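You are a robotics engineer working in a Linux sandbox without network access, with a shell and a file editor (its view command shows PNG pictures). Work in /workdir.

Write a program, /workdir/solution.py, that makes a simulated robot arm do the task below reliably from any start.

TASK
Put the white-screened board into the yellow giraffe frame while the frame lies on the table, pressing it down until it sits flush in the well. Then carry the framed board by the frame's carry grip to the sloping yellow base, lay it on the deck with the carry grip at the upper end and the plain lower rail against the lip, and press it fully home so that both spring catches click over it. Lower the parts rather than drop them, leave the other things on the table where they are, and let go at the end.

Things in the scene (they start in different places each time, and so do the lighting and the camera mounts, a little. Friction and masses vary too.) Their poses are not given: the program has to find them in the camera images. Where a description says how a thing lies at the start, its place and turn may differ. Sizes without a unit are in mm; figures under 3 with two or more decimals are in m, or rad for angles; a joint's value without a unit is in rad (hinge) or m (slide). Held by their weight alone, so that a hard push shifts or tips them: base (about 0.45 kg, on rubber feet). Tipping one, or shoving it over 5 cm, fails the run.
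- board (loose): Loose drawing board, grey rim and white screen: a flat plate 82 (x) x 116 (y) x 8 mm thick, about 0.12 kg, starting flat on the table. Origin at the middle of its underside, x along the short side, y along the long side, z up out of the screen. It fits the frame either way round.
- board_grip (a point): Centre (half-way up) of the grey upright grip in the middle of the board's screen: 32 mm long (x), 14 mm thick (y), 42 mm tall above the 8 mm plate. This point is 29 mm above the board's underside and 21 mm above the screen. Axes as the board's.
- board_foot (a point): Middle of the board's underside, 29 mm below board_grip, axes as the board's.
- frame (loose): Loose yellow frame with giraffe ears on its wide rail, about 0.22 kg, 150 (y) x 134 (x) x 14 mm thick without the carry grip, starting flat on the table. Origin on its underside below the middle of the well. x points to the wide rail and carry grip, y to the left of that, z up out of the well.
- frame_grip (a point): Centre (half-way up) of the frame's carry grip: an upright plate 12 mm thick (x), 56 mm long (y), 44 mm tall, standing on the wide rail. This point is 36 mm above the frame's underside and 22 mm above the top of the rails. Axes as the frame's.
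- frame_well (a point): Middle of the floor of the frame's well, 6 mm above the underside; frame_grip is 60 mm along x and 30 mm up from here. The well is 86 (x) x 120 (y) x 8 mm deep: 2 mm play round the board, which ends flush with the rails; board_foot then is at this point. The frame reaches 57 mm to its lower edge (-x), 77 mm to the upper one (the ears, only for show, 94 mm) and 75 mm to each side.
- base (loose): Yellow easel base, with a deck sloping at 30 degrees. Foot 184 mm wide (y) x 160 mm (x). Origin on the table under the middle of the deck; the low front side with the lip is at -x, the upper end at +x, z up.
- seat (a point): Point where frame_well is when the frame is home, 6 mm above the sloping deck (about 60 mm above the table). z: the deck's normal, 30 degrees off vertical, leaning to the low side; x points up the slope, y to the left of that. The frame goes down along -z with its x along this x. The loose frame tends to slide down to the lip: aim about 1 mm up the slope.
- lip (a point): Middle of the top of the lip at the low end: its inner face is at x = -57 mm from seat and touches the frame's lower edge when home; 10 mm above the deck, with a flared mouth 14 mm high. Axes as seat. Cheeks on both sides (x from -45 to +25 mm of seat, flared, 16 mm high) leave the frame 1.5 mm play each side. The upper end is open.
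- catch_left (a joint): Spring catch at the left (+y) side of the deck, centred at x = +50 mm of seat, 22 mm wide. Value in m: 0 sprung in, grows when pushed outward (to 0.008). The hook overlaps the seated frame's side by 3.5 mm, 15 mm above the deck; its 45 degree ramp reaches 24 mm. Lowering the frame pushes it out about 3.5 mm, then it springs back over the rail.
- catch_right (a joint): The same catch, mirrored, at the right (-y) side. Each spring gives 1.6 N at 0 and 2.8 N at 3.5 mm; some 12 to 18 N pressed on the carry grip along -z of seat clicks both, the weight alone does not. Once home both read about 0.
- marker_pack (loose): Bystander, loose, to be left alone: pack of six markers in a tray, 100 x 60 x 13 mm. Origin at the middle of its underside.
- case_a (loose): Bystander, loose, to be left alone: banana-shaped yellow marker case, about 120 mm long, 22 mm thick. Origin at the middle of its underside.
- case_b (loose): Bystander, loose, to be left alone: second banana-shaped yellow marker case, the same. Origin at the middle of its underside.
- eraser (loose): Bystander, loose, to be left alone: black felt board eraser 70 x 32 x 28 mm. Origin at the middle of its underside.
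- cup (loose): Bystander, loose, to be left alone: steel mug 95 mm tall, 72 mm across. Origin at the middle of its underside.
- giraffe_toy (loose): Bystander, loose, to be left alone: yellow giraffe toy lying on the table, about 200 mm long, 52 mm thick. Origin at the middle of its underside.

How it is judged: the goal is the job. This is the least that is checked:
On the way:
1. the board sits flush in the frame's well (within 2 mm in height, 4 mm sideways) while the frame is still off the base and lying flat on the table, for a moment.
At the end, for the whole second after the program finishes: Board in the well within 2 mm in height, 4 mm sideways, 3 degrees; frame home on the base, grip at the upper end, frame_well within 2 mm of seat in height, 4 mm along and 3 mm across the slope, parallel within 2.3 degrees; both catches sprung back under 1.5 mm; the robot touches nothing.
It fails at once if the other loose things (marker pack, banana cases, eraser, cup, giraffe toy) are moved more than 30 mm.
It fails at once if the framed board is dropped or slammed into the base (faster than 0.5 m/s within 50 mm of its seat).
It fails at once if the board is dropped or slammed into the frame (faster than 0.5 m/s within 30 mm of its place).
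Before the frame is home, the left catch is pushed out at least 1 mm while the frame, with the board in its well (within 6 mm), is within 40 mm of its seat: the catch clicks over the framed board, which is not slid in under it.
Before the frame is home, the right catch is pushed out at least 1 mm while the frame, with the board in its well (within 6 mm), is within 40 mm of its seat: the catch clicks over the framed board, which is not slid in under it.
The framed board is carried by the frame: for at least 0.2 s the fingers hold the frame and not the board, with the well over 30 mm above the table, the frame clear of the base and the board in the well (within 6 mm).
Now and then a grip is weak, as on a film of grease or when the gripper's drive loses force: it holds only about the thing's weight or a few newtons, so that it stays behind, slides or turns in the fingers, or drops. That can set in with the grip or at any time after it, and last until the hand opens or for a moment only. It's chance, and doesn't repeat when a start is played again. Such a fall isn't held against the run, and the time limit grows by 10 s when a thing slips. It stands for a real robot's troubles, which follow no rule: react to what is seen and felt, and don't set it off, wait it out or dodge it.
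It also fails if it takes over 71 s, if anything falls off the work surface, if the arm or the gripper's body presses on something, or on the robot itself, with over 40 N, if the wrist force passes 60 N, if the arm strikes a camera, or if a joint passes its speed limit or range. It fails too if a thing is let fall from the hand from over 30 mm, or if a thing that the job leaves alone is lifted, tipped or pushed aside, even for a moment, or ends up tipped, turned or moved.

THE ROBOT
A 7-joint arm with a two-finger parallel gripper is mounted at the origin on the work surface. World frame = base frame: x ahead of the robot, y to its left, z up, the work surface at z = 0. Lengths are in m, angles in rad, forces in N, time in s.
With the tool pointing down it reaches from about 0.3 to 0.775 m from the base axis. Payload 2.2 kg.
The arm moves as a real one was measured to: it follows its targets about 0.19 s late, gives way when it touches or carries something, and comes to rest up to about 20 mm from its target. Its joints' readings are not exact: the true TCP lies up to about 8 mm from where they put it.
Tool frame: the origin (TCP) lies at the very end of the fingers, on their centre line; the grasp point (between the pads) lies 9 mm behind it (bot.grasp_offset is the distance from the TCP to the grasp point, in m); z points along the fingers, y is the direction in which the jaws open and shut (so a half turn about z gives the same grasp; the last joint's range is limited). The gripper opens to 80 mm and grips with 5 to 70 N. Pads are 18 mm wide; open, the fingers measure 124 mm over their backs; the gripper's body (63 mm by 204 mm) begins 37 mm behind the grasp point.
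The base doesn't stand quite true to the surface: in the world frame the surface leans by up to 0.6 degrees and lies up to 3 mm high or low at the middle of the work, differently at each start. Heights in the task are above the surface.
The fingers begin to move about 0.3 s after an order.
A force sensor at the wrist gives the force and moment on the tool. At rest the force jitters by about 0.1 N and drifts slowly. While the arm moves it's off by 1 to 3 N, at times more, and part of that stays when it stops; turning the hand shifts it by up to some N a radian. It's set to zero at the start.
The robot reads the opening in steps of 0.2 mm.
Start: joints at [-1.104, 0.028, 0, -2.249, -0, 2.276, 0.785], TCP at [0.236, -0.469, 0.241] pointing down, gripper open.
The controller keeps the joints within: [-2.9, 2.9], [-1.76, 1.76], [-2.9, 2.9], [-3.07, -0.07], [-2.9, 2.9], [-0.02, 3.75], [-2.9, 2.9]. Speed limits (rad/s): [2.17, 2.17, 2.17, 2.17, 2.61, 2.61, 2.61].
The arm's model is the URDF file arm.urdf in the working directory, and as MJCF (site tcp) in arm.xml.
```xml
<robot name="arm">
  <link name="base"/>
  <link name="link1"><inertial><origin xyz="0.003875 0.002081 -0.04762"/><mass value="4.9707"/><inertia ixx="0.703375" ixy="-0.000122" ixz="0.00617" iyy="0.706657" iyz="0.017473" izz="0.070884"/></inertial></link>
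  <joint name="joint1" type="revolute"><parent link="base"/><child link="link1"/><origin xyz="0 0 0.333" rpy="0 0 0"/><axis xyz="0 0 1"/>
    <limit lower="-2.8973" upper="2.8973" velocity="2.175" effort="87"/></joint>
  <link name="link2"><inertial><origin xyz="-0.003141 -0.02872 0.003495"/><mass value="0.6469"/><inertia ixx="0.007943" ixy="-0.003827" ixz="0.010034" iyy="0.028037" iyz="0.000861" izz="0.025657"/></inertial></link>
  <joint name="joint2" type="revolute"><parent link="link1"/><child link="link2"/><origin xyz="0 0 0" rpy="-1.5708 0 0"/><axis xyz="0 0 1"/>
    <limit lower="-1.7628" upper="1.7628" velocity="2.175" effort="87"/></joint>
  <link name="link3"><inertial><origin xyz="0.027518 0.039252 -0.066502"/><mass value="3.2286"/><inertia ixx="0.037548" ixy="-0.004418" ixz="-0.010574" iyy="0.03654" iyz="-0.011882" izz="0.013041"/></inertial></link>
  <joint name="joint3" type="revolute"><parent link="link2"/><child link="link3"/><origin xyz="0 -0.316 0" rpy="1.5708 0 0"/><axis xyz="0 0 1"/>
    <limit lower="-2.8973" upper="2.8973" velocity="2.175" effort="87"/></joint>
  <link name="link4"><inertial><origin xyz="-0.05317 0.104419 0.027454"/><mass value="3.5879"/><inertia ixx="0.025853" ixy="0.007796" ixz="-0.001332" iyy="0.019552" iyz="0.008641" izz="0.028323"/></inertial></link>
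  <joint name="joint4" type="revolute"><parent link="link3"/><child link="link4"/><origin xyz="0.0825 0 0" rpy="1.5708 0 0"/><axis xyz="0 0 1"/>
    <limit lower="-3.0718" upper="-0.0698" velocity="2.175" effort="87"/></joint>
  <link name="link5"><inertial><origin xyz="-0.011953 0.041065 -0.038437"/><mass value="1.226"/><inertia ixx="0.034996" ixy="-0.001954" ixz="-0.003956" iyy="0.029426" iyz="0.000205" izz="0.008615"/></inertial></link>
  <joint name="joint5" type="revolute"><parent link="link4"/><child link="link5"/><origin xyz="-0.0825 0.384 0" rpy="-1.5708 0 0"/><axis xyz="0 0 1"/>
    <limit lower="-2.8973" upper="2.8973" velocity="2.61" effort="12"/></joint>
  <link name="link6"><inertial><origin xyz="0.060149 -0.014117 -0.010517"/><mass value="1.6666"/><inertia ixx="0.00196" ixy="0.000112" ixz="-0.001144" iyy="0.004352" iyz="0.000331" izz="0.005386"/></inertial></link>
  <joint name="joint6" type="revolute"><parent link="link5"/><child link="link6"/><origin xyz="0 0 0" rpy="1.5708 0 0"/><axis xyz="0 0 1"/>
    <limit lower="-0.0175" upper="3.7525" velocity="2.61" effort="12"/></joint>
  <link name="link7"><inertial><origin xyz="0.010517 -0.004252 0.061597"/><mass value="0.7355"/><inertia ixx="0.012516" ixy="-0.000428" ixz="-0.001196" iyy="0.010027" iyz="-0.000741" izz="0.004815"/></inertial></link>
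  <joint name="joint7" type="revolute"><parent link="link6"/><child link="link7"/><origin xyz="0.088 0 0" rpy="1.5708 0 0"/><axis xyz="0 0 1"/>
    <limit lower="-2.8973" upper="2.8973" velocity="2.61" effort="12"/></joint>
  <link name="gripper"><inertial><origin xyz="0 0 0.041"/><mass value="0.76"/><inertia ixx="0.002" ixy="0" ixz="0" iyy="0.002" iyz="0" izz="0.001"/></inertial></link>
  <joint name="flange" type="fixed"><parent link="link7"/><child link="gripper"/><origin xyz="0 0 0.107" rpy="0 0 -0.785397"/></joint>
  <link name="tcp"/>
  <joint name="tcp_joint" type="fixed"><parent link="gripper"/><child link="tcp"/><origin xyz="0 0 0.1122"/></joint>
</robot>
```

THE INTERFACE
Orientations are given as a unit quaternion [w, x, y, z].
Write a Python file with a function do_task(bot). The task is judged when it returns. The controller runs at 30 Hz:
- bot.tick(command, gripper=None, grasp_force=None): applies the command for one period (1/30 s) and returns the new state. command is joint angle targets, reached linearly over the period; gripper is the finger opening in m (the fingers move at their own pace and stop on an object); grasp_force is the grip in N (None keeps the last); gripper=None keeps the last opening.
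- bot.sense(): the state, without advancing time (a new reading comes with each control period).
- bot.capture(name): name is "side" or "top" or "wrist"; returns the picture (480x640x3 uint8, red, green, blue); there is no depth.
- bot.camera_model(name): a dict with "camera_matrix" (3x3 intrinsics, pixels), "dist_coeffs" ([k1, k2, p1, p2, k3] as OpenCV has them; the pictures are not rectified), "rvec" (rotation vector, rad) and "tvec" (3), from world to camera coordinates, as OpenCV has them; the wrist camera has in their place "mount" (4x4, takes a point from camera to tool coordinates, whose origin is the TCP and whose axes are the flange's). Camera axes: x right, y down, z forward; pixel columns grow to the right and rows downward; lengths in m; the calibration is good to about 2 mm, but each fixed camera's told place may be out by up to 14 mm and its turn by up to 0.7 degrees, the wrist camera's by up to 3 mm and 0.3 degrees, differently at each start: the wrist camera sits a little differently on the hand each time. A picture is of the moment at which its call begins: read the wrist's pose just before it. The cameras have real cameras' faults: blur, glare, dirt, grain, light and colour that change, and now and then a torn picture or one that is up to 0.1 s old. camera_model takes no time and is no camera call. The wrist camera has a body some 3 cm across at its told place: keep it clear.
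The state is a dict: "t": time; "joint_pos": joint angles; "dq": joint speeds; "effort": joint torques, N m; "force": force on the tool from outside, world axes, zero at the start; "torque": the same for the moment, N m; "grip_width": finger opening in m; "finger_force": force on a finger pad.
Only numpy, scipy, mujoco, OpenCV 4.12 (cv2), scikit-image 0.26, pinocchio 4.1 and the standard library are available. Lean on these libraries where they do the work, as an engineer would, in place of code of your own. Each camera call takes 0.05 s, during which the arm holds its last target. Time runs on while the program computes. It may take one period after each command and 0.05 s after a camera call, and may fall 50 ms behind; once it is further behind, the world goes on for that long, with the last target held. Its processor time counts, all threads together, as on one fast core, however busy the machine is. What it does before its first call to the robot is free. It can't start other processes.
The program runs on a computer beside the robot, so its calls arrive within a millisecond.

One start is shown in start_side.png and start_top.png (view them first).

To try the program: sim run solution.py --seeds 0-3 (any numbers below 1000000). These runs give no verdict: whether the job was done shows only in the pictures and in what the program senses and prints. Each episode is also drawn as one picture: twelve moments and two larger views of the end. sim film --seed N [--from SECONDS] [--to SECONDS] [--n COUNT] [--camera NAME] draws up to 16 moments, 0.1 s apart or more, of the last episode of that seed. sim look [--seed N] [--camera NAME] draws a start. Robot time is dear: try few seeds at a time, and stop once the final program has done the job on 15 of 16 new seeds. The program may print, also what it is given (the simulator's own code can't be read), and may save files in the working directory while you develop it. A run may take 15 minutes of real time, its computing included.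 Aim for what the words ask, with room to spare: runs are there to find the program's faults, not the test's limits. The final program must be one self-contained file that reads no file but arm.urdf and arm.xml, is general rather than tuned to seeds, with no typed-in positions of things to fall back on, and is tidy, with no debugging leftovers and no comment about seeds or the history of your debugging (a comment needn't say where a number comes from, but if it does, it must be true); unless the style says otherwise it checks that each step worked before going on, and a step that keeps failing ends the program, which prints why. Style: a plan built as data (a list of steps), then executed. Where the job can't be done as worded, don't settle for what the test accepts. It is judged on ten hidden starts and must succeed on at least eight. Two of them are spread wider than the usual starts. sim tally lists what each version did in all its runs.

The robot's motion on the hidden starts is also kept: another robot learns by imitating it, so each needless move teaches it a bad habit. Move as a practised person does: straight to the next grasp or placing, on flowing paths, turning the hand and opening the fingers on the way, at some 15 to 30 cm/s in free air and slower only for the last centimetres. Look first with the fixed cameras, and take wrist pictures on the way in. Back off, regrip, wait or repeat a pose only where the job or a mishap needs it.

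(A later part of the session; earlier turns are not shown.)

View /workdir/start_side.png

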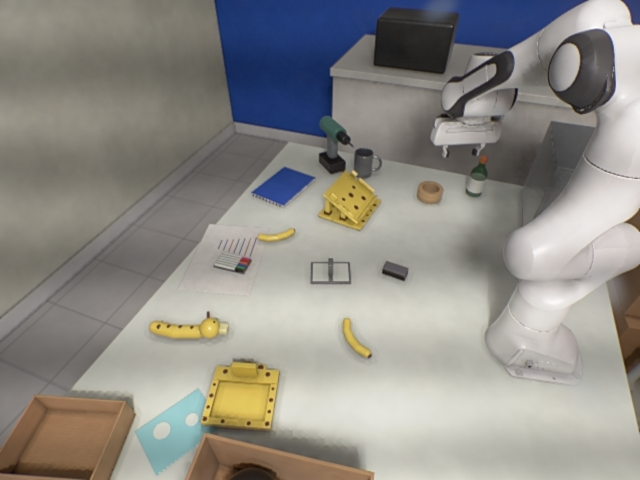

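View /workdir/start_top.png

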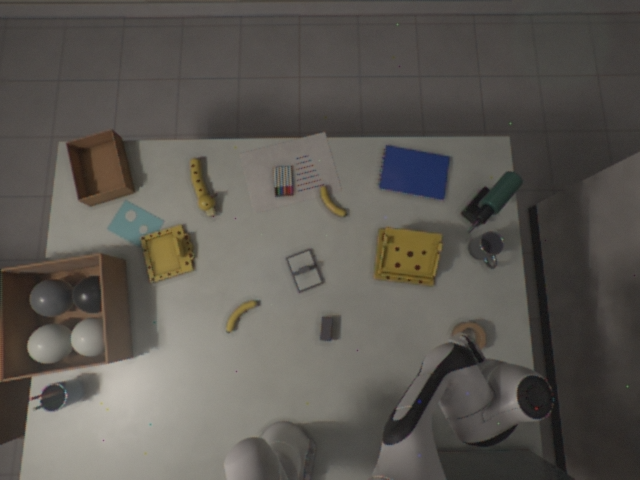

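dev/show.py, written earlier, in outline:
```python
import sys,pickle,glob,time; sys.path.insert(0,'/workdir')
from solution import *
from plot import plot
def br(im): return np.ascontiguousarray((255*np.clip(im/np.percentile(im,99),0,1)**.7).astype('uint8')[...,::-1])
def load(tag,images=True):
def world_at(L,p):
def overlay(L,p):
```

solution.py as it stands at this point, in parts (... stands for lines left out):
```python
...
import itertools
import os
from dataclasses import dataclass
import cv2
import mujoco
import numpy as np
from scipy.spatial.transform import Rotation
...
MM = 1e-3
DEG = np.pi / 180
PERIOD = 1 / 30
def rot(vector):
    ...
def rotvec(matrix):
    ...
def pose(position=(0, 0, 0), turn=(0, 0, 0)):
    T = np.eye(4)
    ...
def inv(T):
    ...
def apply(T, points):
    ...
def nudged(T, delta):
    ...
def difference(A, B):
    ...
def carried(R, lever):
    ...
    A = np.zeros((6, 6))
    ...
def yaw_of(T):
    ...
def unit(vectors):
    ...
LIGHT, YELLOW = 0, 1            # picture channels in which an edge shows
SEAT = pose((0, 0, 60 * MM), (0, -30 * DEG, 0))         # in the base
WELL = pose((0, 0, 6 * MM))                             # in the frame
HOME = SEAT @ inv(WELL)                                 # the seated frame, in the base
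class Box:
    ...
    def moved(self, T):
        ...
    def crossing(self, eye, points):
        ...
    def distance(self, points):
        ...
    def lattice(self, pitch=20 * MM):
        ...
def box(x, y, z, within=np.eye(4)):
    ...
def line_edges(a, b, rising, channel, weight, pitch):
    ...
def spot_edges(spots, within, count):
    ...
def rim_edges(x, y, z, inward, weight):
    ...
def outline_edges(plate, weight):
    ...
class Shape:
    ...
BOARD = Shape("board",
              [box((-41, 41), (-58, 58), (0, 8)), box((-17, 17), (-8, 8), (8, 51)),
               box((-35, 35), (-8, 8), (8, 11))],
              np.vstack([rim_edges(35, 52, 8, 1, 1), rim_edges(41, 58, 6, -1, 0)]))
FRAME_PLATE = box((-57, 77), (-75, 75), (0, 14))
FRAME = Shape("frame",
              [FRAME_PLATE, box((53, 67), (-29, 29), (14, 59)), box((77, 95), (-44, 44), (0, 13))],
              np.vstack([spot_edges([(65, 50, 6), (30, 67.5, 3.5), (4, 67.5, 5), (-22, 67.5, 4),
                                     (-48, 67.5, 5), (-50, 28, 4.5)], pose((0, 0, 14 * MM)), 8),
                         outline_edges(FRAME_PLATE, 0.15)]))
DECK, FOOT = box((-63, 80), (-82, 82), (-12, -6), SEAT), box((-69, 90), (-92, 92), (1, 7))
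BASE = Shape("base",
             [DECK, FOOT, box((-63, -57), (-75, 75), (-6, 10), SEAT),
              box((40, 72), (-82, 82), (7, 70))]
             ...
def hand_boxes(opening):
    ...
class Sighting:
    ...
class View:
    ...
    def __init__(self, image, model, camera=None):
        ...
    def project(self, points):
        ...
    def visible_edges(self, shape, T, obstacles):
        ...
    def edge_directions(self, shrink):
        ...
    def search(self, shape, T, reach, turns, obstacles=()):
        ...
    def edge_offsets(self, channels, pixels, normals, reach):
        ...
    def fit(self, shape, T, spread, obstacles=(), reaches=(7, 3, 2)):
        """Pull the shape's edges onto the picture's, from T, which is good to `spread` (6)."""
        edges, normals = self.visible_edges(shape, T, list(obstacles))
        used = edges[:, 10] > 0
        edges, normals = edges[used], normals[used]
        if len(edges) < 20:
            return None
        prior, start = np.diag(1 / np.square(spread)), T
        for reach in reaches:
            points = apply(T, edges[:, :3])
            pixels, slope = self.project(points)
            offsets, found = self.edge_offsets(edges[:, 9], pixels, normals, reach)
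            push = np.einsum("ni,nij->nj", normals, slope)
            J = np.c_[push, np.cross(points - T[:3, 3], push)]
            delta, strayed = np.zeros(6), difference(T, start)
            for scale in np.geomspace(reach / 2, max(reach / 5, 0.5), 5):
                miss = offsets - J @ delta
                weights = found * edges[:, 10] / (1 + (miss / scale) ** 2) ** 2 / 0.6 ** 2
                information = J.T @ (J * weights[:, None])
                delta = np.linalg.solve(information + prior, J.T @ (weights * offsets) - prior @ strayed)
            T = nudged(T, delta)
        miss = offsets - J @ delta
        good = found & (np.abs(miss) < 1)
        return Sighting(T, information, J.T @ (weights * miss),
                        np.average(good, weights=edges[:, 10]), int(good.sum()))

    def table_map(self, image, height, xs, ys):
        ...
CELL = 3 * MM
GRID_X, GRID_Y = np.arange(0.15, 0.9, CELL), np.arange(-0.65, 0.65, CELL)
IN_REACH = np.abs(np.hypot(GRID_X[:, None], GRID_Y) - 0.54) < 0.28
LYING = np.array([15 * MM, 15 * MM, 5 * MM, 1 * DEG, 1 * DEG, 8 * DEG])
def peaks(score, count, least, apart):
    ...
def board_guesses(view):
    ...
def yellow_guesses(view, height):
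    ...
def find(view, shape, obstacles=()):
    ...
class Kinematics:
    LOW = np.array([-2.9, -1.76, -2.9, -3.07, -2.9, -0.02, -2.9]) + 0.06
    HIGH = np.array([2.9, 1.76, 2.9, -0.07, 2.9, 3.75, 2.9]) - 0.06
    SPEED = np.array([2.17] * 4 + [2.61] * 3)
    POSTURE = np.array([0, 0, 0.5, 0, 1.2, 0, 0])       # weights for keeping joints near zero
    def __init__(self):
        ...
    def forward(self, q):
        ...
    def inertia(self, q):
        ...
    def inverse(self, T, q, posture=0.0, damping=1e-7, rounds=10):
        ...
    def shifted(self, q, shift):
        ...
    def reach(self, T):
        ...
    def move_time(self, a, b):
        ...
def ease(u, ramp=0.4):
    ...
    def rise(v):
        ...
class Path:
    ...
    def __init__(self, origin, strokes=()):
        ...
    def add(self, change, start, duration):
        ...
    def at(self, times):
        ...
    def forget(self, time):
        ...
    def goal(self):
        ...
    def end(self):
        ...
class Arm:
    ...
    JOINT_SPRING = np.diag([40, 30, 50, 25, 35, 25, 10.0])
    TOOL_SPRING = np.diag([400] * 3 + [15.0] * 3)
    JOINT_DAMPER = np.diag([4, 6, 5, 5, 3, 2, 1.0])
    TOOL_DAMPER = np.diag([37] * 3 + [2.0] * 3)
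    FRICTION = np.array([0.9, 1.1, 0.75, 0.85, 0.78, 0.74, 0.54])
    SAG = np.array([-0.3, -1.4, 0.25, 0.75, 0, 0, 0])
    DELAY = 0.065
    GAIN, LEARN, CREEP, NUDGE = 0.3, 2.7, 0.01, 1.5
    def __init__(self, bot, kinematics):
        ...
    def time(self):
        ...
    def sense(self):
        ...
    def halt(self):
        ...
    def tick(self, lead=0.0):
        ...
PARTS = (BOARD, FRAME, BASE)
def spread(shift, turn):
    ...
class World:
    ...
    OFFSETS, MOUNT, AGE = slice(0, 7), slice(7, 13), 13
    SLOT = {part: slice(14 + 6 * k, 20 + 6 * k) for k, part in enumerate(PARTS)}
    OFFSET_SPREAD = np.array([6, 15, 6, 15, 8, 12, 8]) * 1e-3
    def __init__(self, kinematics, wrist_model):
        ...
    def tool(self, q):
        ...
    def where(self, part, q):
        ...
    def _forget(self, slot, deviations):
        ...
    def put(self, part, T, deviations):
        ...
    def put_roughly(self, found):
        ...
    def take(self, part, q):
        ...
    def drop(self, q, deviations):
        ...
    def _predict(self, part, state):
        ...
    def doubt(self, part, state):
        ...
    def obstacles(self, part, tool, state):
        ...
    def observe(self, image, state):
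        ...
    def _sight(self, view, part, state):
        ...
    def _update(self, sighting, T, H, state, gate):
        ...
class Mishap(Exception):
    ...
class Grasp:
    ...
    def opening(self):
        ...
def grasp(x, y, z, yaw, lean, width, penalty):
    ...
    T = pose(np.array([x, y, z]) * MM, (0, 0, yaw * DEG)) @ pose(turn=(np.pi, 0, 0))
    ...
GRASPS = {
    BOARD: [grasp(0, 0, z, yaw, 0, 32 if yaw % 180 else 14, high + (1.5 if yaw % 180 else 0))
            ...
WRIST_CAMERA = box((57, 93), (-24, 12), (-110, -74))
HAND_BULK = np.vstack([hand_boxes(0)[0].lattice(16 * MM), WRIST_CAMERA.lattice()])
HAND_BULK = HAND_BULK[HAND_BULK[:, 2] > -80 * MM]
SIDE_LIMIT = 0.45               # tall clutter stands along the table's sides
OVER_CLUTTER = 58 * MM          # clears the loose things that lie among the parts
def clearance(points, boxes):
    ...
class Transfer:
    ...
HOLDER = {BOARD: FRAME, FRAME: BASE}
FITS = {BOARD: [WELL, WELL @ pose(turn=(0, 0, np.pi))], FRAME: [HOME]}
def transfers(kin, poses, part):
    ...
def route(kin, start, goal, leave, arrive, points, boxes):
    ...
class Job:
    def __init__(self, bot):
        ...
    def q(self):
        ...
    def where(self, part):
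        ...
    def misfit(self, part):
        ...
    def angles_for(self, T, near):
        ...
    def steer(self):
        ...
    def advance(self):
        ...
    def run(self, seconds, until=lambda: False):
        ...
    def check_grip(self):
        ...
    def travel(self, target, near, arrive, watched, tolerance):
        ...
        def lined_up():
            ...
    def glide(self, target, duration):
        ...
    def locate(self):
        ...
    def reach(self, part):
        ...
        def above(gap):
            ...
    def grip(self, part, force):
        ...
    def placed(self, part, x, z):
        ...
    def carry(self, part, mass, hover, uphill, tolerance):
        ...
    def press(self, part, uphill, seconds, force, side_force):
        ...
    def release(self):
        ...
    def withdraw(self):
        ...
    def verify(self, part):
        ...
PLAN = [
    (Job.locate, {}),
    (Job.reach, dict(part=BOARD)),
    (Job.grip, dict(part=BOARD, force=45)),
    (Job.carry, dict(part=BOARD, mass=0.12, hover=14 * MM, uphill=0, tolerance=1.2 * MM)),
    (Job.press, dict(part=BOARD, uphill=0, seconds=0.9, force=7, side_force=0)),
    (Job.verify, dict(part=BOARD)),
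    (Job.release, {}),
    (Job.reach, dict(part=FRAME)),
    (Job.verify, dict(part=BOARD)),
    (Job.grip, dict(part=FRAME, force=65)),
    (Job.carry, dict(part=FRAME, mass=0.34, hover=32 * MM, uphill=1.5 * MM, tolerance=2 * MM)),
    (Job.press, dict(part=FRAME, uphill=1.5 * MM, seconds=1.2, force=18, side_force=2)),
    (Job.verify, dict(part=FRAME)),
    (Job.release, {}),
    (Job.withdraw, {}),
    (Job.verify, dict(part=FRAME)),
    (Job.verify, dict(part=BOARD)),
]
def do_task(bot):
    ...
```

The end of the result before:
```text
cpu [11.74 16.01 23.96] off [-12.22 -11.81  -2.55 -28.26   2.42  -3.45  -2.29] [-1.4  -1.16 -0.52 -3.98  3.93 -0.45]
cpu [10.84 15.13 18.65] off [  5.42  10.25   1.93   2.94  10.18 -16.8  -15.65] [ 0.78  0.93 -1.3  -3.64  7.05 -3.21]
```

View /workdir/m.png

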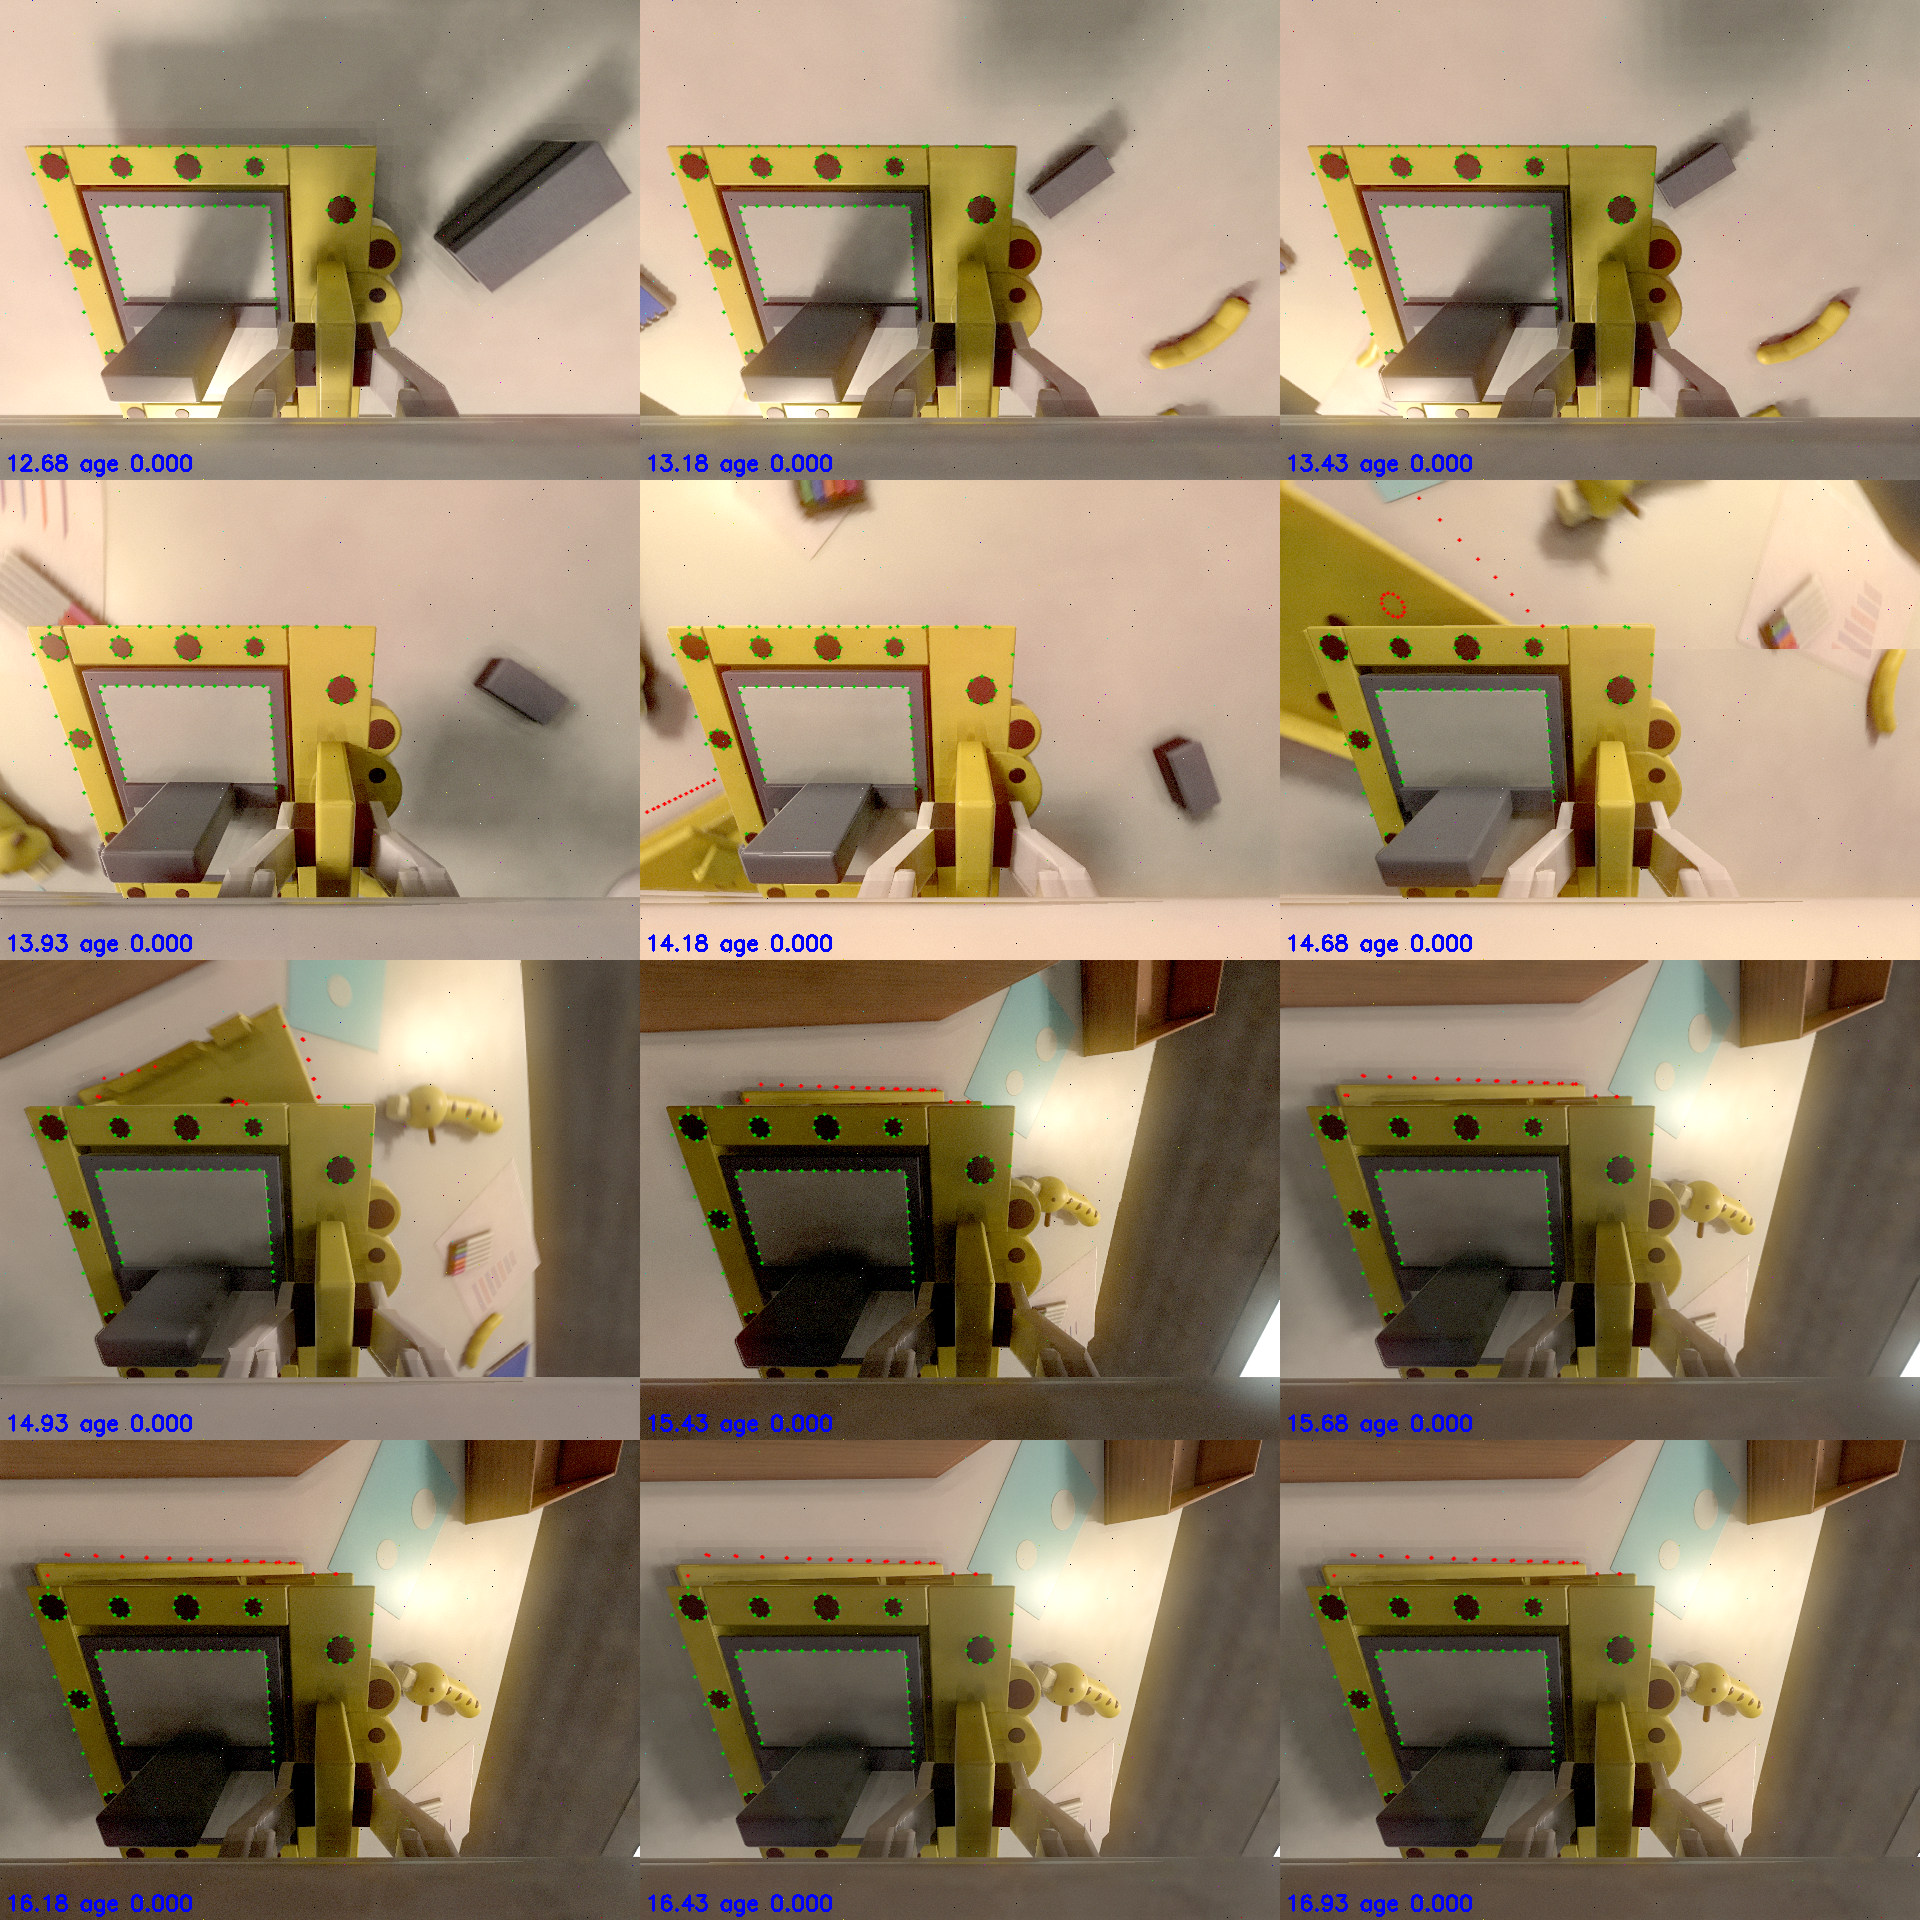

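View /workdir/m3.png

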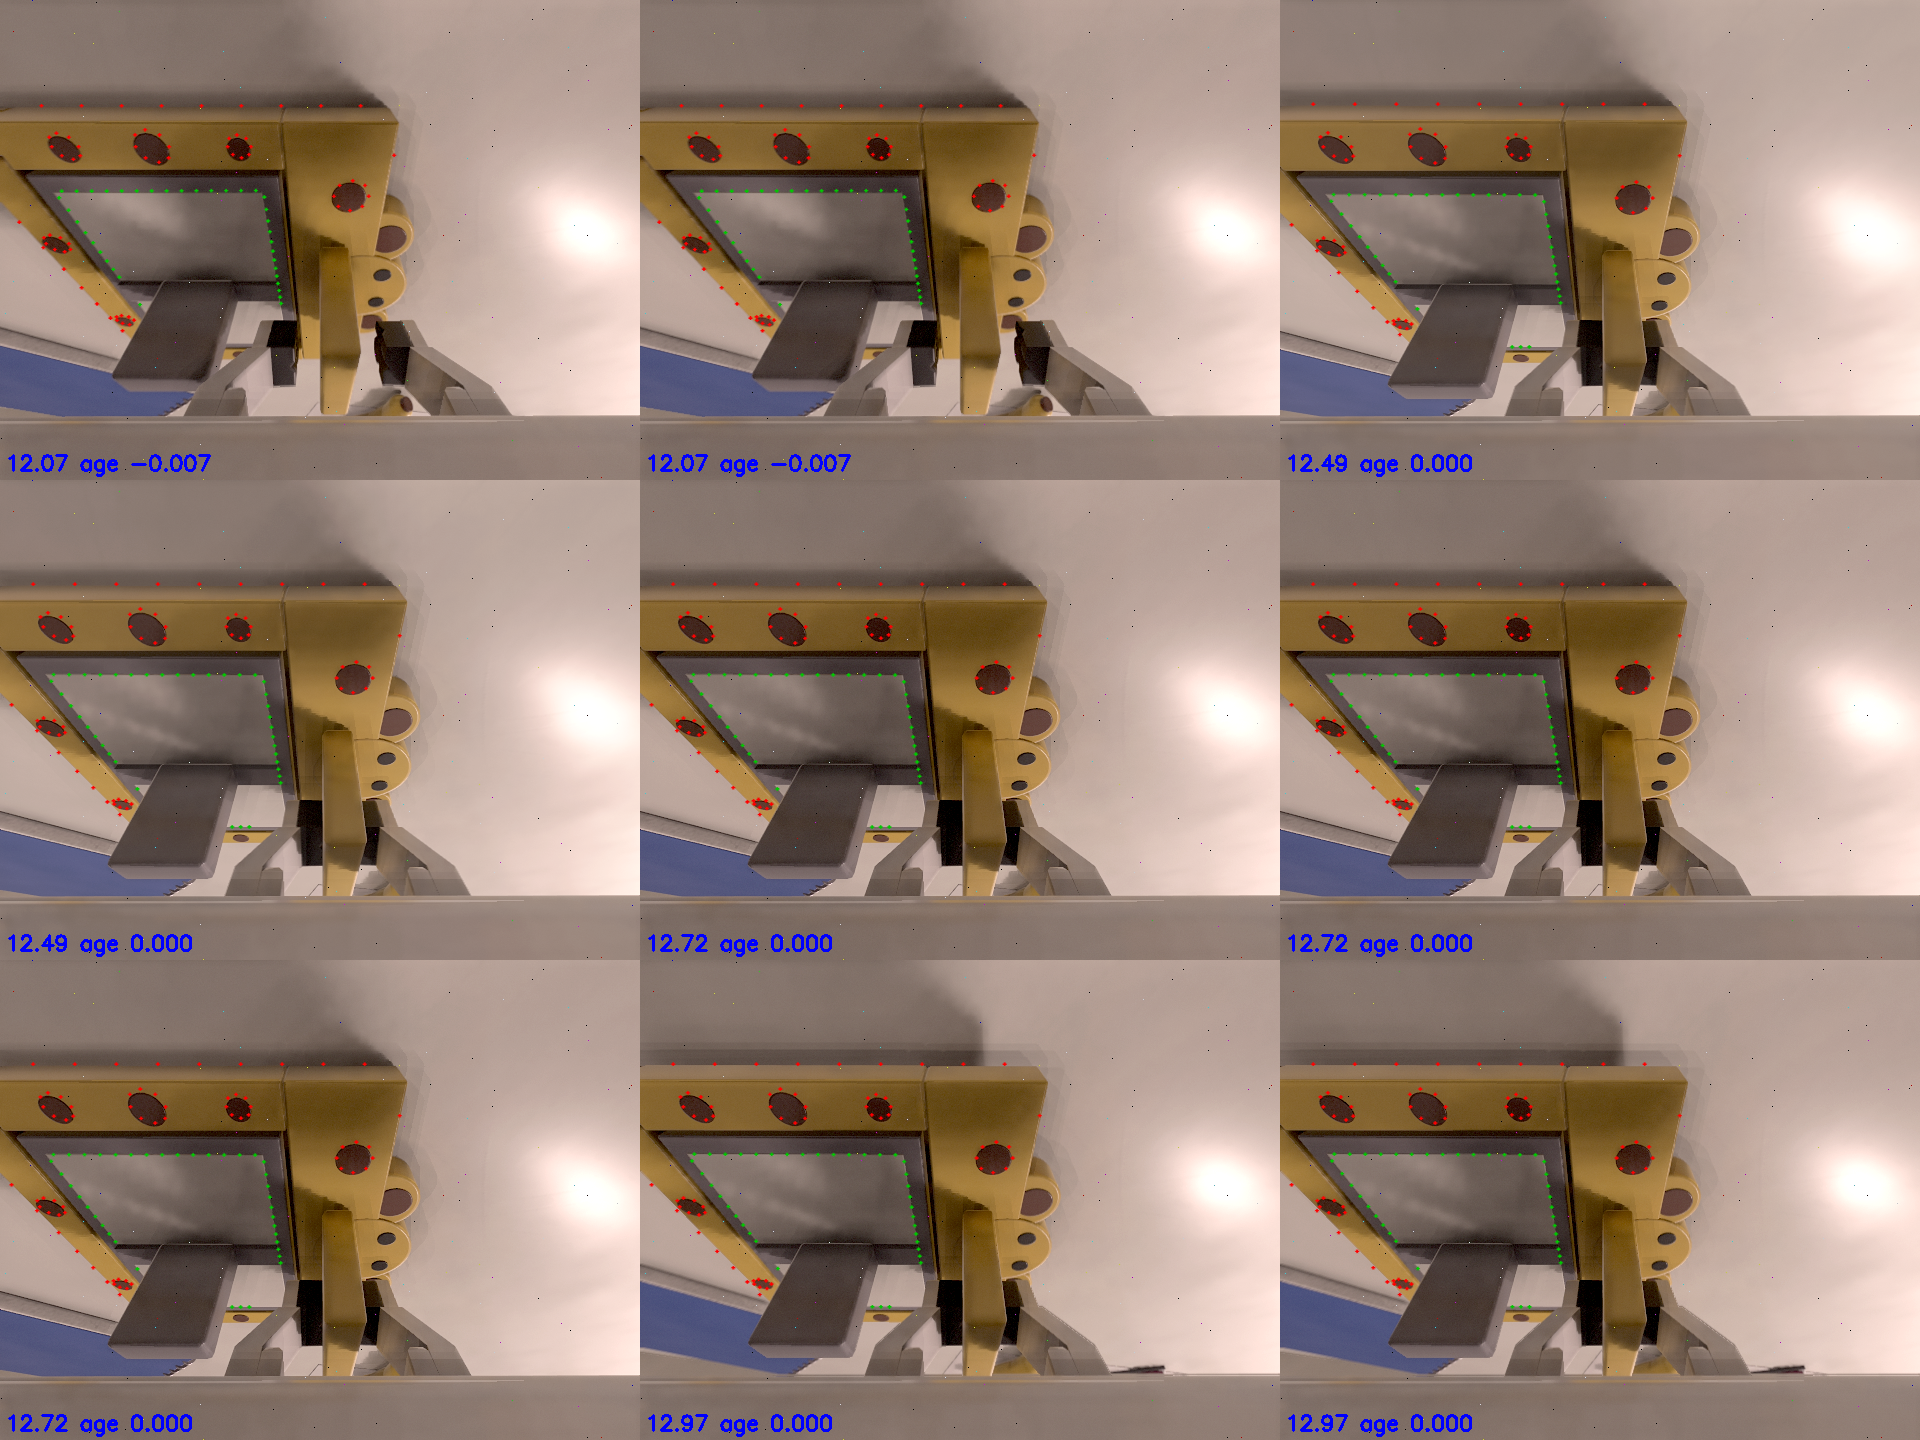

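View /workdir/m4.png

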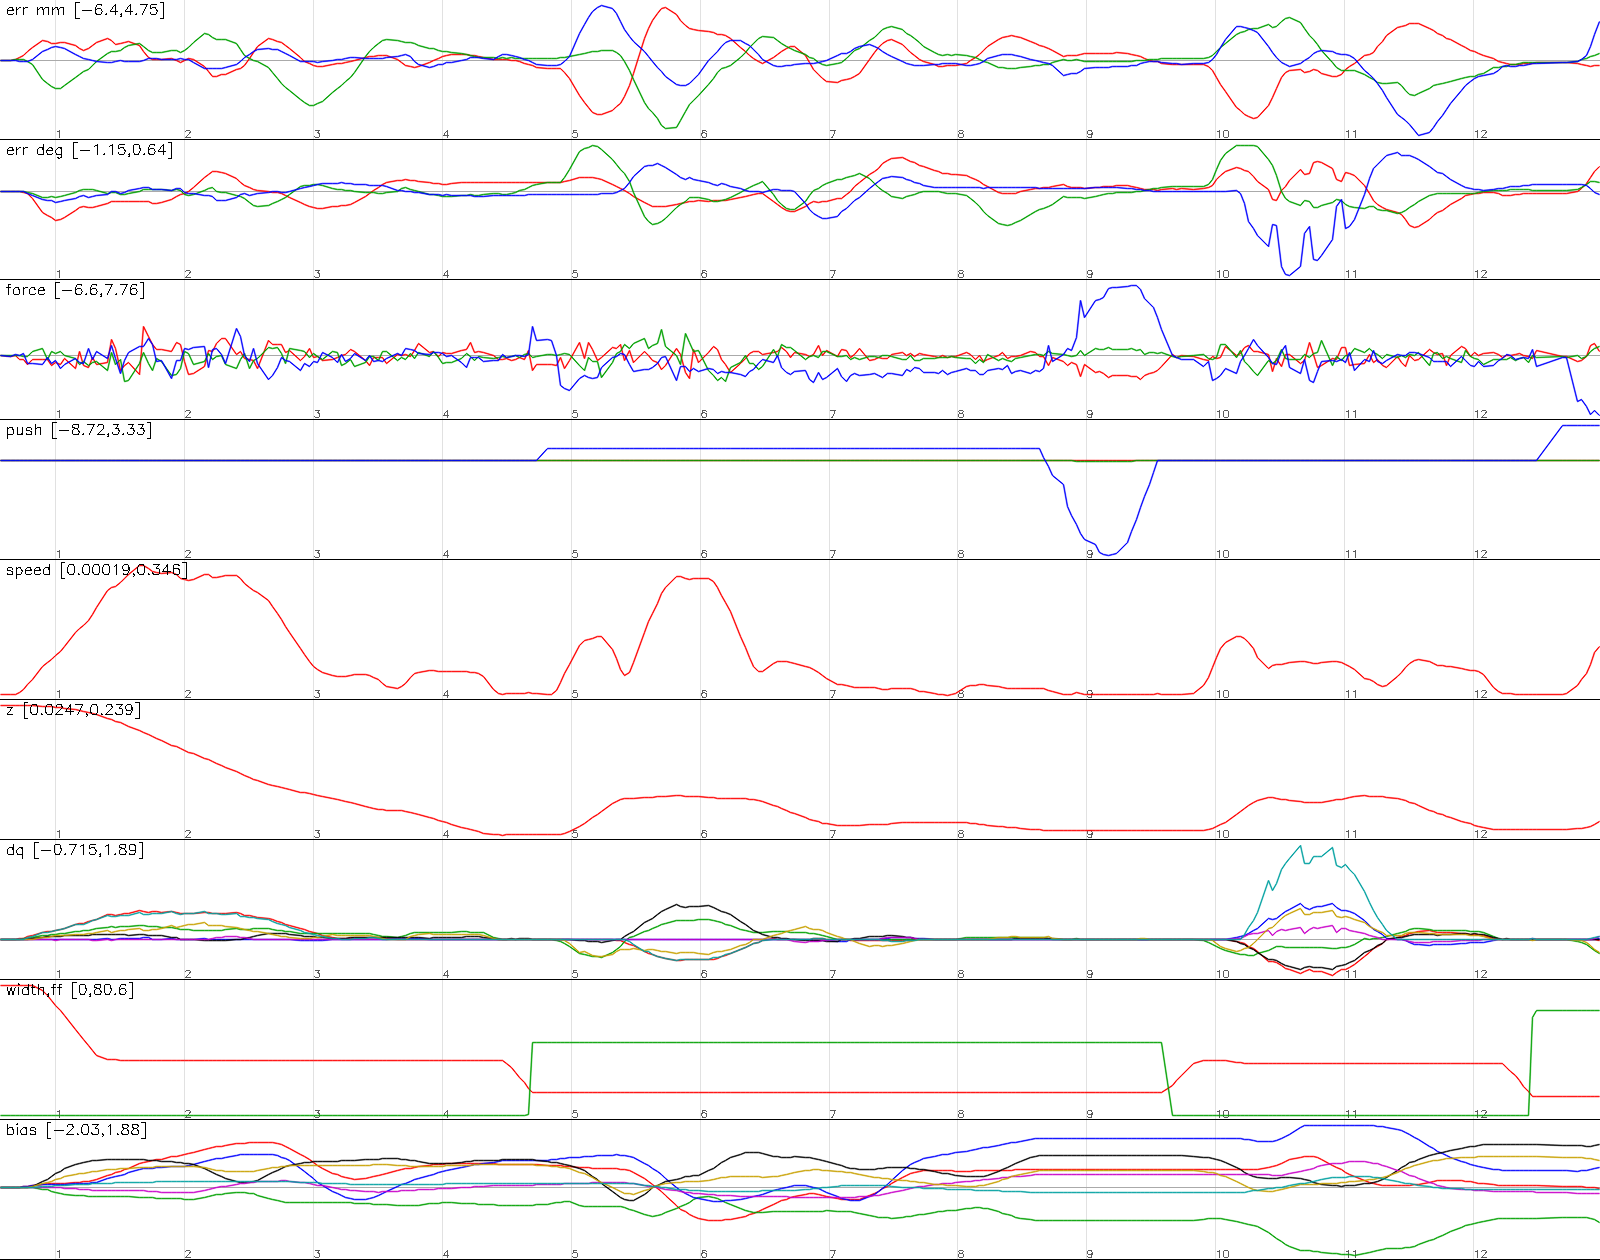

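```bash
cd /workdir; cat > dev/refine.py <<'E'
from show import *
import collections
rows=collections.defaultdict(list)
for tag in sys.argv[1:]:
  L=load(tag)
  for p in L['pics']:
    if 'poses' not in p: continue
    w=world_at(L,p); st=p['state']
    for part in PARTS:
        if part not in w.held and np.abs(st['dq']).max()>.3: continue
        tool,cam,T,H=w._predict(part,st); v=View(np.array(p['im']),w.model,cam); obs=w.obstacles(part,tool,st)
        if np.linalg.norm(T[:3,3]-v.eye)>.3: continue
        f=v.fit(part,T,spread(3,2),obs)
        if not f or f.quality<.6: continue
        e,n=v.visible_edges(part,f.pose,obs); px,sl=v.project(apply(f.pose,e[:,:3])); off,ok=v.edge_offsets(e[:,9],px,n,4)
        push=np.einsum('ni,nij->nj',n,sl)@f.pose[:3,:3]
        for r,o,k,pu in zip(e,off,ok,push):
            if k: rows[part.name].append(np.r_[r,o,pu])
def rob(A,b):
    w=np.ones(len(b))
    for i in range(10):
        x=np.linalg.lstsq(A*w[:,None],b*w,rcond=None)[0]; w=1/np.sqrt(1+((A@x-b)/.4)**2)
    return x,np.median(np.abs(A@x-b))
R=np.array(rows['frame']); S=R[R[:,9]==0]; c=S[:,:3]
for x,y in [(65,50),(30,67.5),(4,67.5),(-22,67.5),(-48,67.5),(-50,28)]:
  for sg in (1,-1):
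    r=S[np.hypot(c[:,0]*1e3-x,c[:,1]*1e3-sg*y)<8]
    if len(r)>20: print(x,sg*y,len(r),*rob(np.c_[r[:,12:14],(r[:,12:15]*r[:,6:9]).sum(1)]*1e-3,r[:,11]))
for nm in rows:
  R=np.array(rows[nm]); R=R[R[:,9]==1] if nm!='board' else R
  keys=np.round(np.c_[R[:,6:9],R[:,10]],2)
  for k in np.unique(keys,axis=0):
    r=R[(keys==k).all(1)]; print(nm,k,len(r),*rob((r[:,12:15]*r[:,6:9]).sum(1)[:,None]*1e-3,r[:,11]))
E
python dev/refine.py 08a7a f0751 0637d
cat > dev/ident3.py <<'E'
from show import *
A=[];b=[];F=[]
for tag in sys.argv[1:]:
  L=load(tag,False);T=L['ticks'];g=lambda k:np.array([x[k] for x in T]);t,q,dq,ef,c,fo=g('t'),g('joint_pos'),g('dq'),g('effort'),g('cmd'),g('force')
  tc=np.c_[t-1/30+1e-6,t].ravel(); cc=np.stack([np.vstack([c[:1],c[:-1]]),c],1).reshape(-1,7); ddq=np.gradient(dq,t,axis=0)
  M,D=kin.model,kin.data;G=[];ID=[];Js=[]
  for i in range(len(t)):
    Js.append(kin.forward(q[i])[1]);D.qvel[:]=0;mujoco.mj_forward(M,D);G.append(D.qfrc_bias.copy());D.qvel[:]=dq[i];D.qacc[:]=ddq[i];mujoco.mj_inverse(M,D);ID.append(D.qfrc_inverse.copy())
  tau=ef-G
  for dl in (.05,.06,.07,.08):
    e=np.array([np.interp(t-dl,tc,cc[:,j]) for j in range(7)]).T-q;A=[]
    for i in range(len(t)):
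        J=Js[i];Jv=J[:3].T@J[:3];Jw=J[3:].T@J[3:]
        A.append(np.c_[np.diag(e[i]),-np.diag(dq[i]),Jv@e[i],Jw@e[i],-Jv@dq[i],-Jw@dq[i],np.eye(7)])
    A=np.vstack(A);x=np.linalg.lstsq(A,tau.ravel(),rcond=None)[0];print(dl,np.round(x,1),np.std(A@x-tau.ravel()).round(3))
  res=ef-ID+np.array([J[:3].T@f for J,f in zip(Js,g('push')*[0,0,-1])]);ok=g('learn')
  for j in range(7):
    mv=(np.abs(dq[:,j])>.015)&ok
    A=np.c_[dq[mv,j],np.sign(dq[mv,j]),np.ones(mv.sum())];x=np.linalg.lstsq(A,res[mv,j],rcond=None)[0];print('   ',j,x,np.std(A@x-res[mv,j]).round(2),mv.sum())
plot([(f'j{j+1}',t,np.c_[res[:,j],np.clip(dq[:,j]*10,-1,1),g('bias')[:,j]+Arm.SAG[j]]) for j in range(7)],'m.png')
E
python dev/ident3.py 08a7a 0637d f0751
```

View /workdir/m.png

```text
65 50 280 [-0.04  0.03  0.04] 0.07561901225348558
65 -50 231 [-0.02 -0.02  0.04] 0.05940115664195513
30 67.5 351 [ 0.2  -0.05  0.07] 0.11794804818362564
30 -67.5 357 [0.2  0.02 0.1 ] 0.13308339955793658
4 67.5 490 [-0.   -0.05  0.02] 0.1525692904439821
4 -67.5 480 [-0.01  0.05  0.04] 0.1303656961110251
-22 67.5 501 [-0.02 -0.04 -0.01] 0.1774093849637317
-22 -67.5 479 [-0.01  0.05 -0.02] 0.11208436903342107
-48 67.5 556 [ 0.02 -0.05  0.08] 0.1928852645290066
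-48 -67.5 475 [0.02 0.05 0.09] 0.20172943380090202
-50 28 567 [-0.05  0.14  0.02] 0.144731140873515
-50 -28 621 [-0.01 -0.17  0.01] 0.18575670678455253
board [-1.  0.  0.  0.] 958 [1.57] 0.7676052119660184
board [-1. -0. -0.  1.] 1221 [0.] 0.05003482447164644
board [ 0. -1.  0.  0.] 727 [0.43] 0.4186452877278837
board [-0. -1. -0.  1.] 1815 [-0.] 0.049777449316356095
board [0. 1. 0. 0.] 962 [0.55] 0.5917842425640982
board [-0.  1. -0.  1.] 996 [0.] 0.04534470117799464
board [1. 0. 0. 0.] 846 [1.44] 0.8198312083014514
board [ 1. -0. -0.  1.] 1752 [0.] 0.06167481171771698
frame [-0.71  0.   -0.71  0.15] 113 [-1.1] 0.3898319922843365
frame [-0.71  0.    0.71  0.15] 7 [-2.33] 0.4109547779654936
frame [ 0.   -0.71 -0.71  0.15] 362 [0.27] 0.3998023326901001
frame [ 0.   -0.71  0.71  0.15] 191 [-0.46] 0.31346245959782526
frame [ 0.    0.71 -0.71  0.15] 403 [0.18] 0.3746371169861018
frame [0.   0.71 0.71 0.15] 27 [-2.44] 0.13039339741441447
frame [ 0.71  0.   -0.71  0.15] 328 [0.83] 0.2840002360300182
frame [0.71 0.   0.71 0.15] 363 [-0.04] 0.1712023129307232
base [-0.35 -0.71  0.61  0.3 ] 16 [-0.03] 0.09844746756126174
base [-0.35  0.71  0.61  0.3 ] 6 [-0.88] 0.01813020689720546
base [ 0.   -0.71 -0.71  0.15] 88 [0.28] 0.14204499157723283
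base [ 0.   -0.71  0.71  0.15] 96 [-0.11] 0.11641104543971174
base [ 0.    0.71 -0.71  0.15] 57 [0.64] 0.21897827350760546
base [0.   0.71 0.71 0.15] 55 [-0.27] 0.24430315576206074
base [ 0.35 -0.71 -0.61  0.3 ] 16 [0.02] 0.14227908133939182
base [ 0.35  0.71 -0.61  0.3 ] 6 [0.02] 0.019645773388792455
base [ 0.71  0.   -0.71  0.15] 1 [-2.2] 0.0
0.05 [ 30.2  35.2  53.   13.8  37.1  23.6  10.9   4.4   6.7   7.8   3.1   4.2   3.1   1.4 292.7   2.7  31.6   0.4  -0.2  -0.1  -0.1   0.1   0.    0.    0. ] 0.356
0.06 [ 36.3  37.2  54.2  13.9  37.2  25.   12.    5.1   7.1   7.5   3.7   3.9   3.2   1.5 311.8   4.6  30.8   0.6  -0.1   0.   -0.1  -0.    0.   -0.    0. ] 0.278
0.07 [ 40.4  39.   54.5  13.8  37.2  25.9  12.8   5.4   7.4   7.1   4.2   3.6   3.2   1.5 326.9   6.1  29.6   0.8  -0.1   0.1  -0.1  -0.1   0.   -0.    0. ] 0.223
0.08 [ 43.9  40.6  54.   13.7  37.1  26.8  13.2   5.6   7.6   6.6   4.5   3.3   3.2   1.5 341.5   6.5  28.6   0.8  -0.1   0.2  -0.1  -0.2   0.   -0.1   0. ] 0.214
    0 [-0.28  1.04 -0.22] 0.5 261
    1 [ 0.67  1.04 -1.42] 0.33 295
    2 [-0.31  0.8   0.2 ] 0.44 184
    3 [0.22 0.85 0.81] 0.2 226
    4 [ 0.1   0.75 -0.01] 0.07 152
    5 [-0.26  0.72  0.12] 0.15 263
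    6 [-0.08  0.56  0.01] 0.1 239
0.05 [ 48.4  37.5  37.4  16.2  37.3  23.4  12.4   6.8   7.    4.7   4.    0.    1.9   1.1 295.1   2.1  33.4   0.8  -0.3  -0.2  -0.1  -0.1   0.   -0.1  -0. ] 0.332
0.06 [ 54.4  39.5  37.4  17.4  37.7  25.2  13.3   7.3   7.5   4.4   4.3  -0.    2.    1.2 316.9   2.6  33.2   0.8  -0.3  -0.1  -0.1  -0.1   0.   -0.1  -0. ] 0.255
0.07 [ 58.8  41.4  36.6  17.9  37.8  26.2  13.7   7.5   7.8   4.1   4.4  -0.3   2.    1.1 333.9   3.   32.4   0.9  -0.2  -0.   -0.1  -0.2   0.   -0.2  -0. ] 0.204
0.08 [ 62.8  43.6  35.7  18.   37.7  27.   13.9   7.5   8.1   3.7   4.3  -0.8   1.9   1.  349.6   3.   31.6   0.9  -0.2   0.1  -0.1  -0.3   0.   -0.2  -0. ] 0.187
    0 [-0.93  0.96 -0.35] 0.53 155
    1 [ 0.1   1.31 -2.1 ] 0.32 212
    2 [2.23 0.62 0.52] 0.46 72
    3 [-0.25  0.98  0.63] 0.25 184
    4 [-0.64  0.85 -0.03] 0.06 69
    5 [-0.07  0.76  0.  ] 0.14 207
    6 [-0.15  0.57 -0.  ] 0.07 126
0.05 [ 40.3  35.2  37.3  13.7  41.8  26.5  12.1   6.    6.1   4.7   3.3   5.8   3.3   1.6 301.1   2.2  31.7   0.4  -0.2  -0.2  -0.1   0.   -0.   -0.   -0. ] 0.348
0.06 [ 48.5  36.5  38.8  13.1  41.   26.9  12.5   7.    6.5   4.6   3.    5.4   3.3   1.5 318.1   4.8  30.6   0.7  -0.2  -0.1  -0.1  -0.1  -0.   -0.1  -0. ] 0.267
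0.07 [ 54.9  37.7  39.2  12.5  40.3  26.9  12.6   7.5   6.7   4.3   2.7   4.9   3.2   1.5 329.8   6.9  28.9   1.   -0.1  -0.   -0.1  -0.1  -0.   -0.1  -0. ] 0.204
0.08 [ 62.1  38.8  38.2  11.8  39.2  26.8  12.5   8.1   6.9   3.8   2.4   4.2   3.    1.4 340.1   8.5  27.4   1.1  -0.    0.1  -0.1  -0.2  -0.   -0.1  -0. ] 0.184
    0 [-0.31  1.02 -0.43] 0.49 259
    1 [ 1.3   1.17 -1.75] 0.43 319
    2 [0.36 0.56 0.59] 0.39 116
    3 [-1.41  0.94  0.71] 0.24 257
    4 [-0.27  0.78 -0.16] 0.06 97
    5 [0.25 0.67 0.04] 0.16 295
    6 [-0.07  0.53 -0.01] 0.1 234
```

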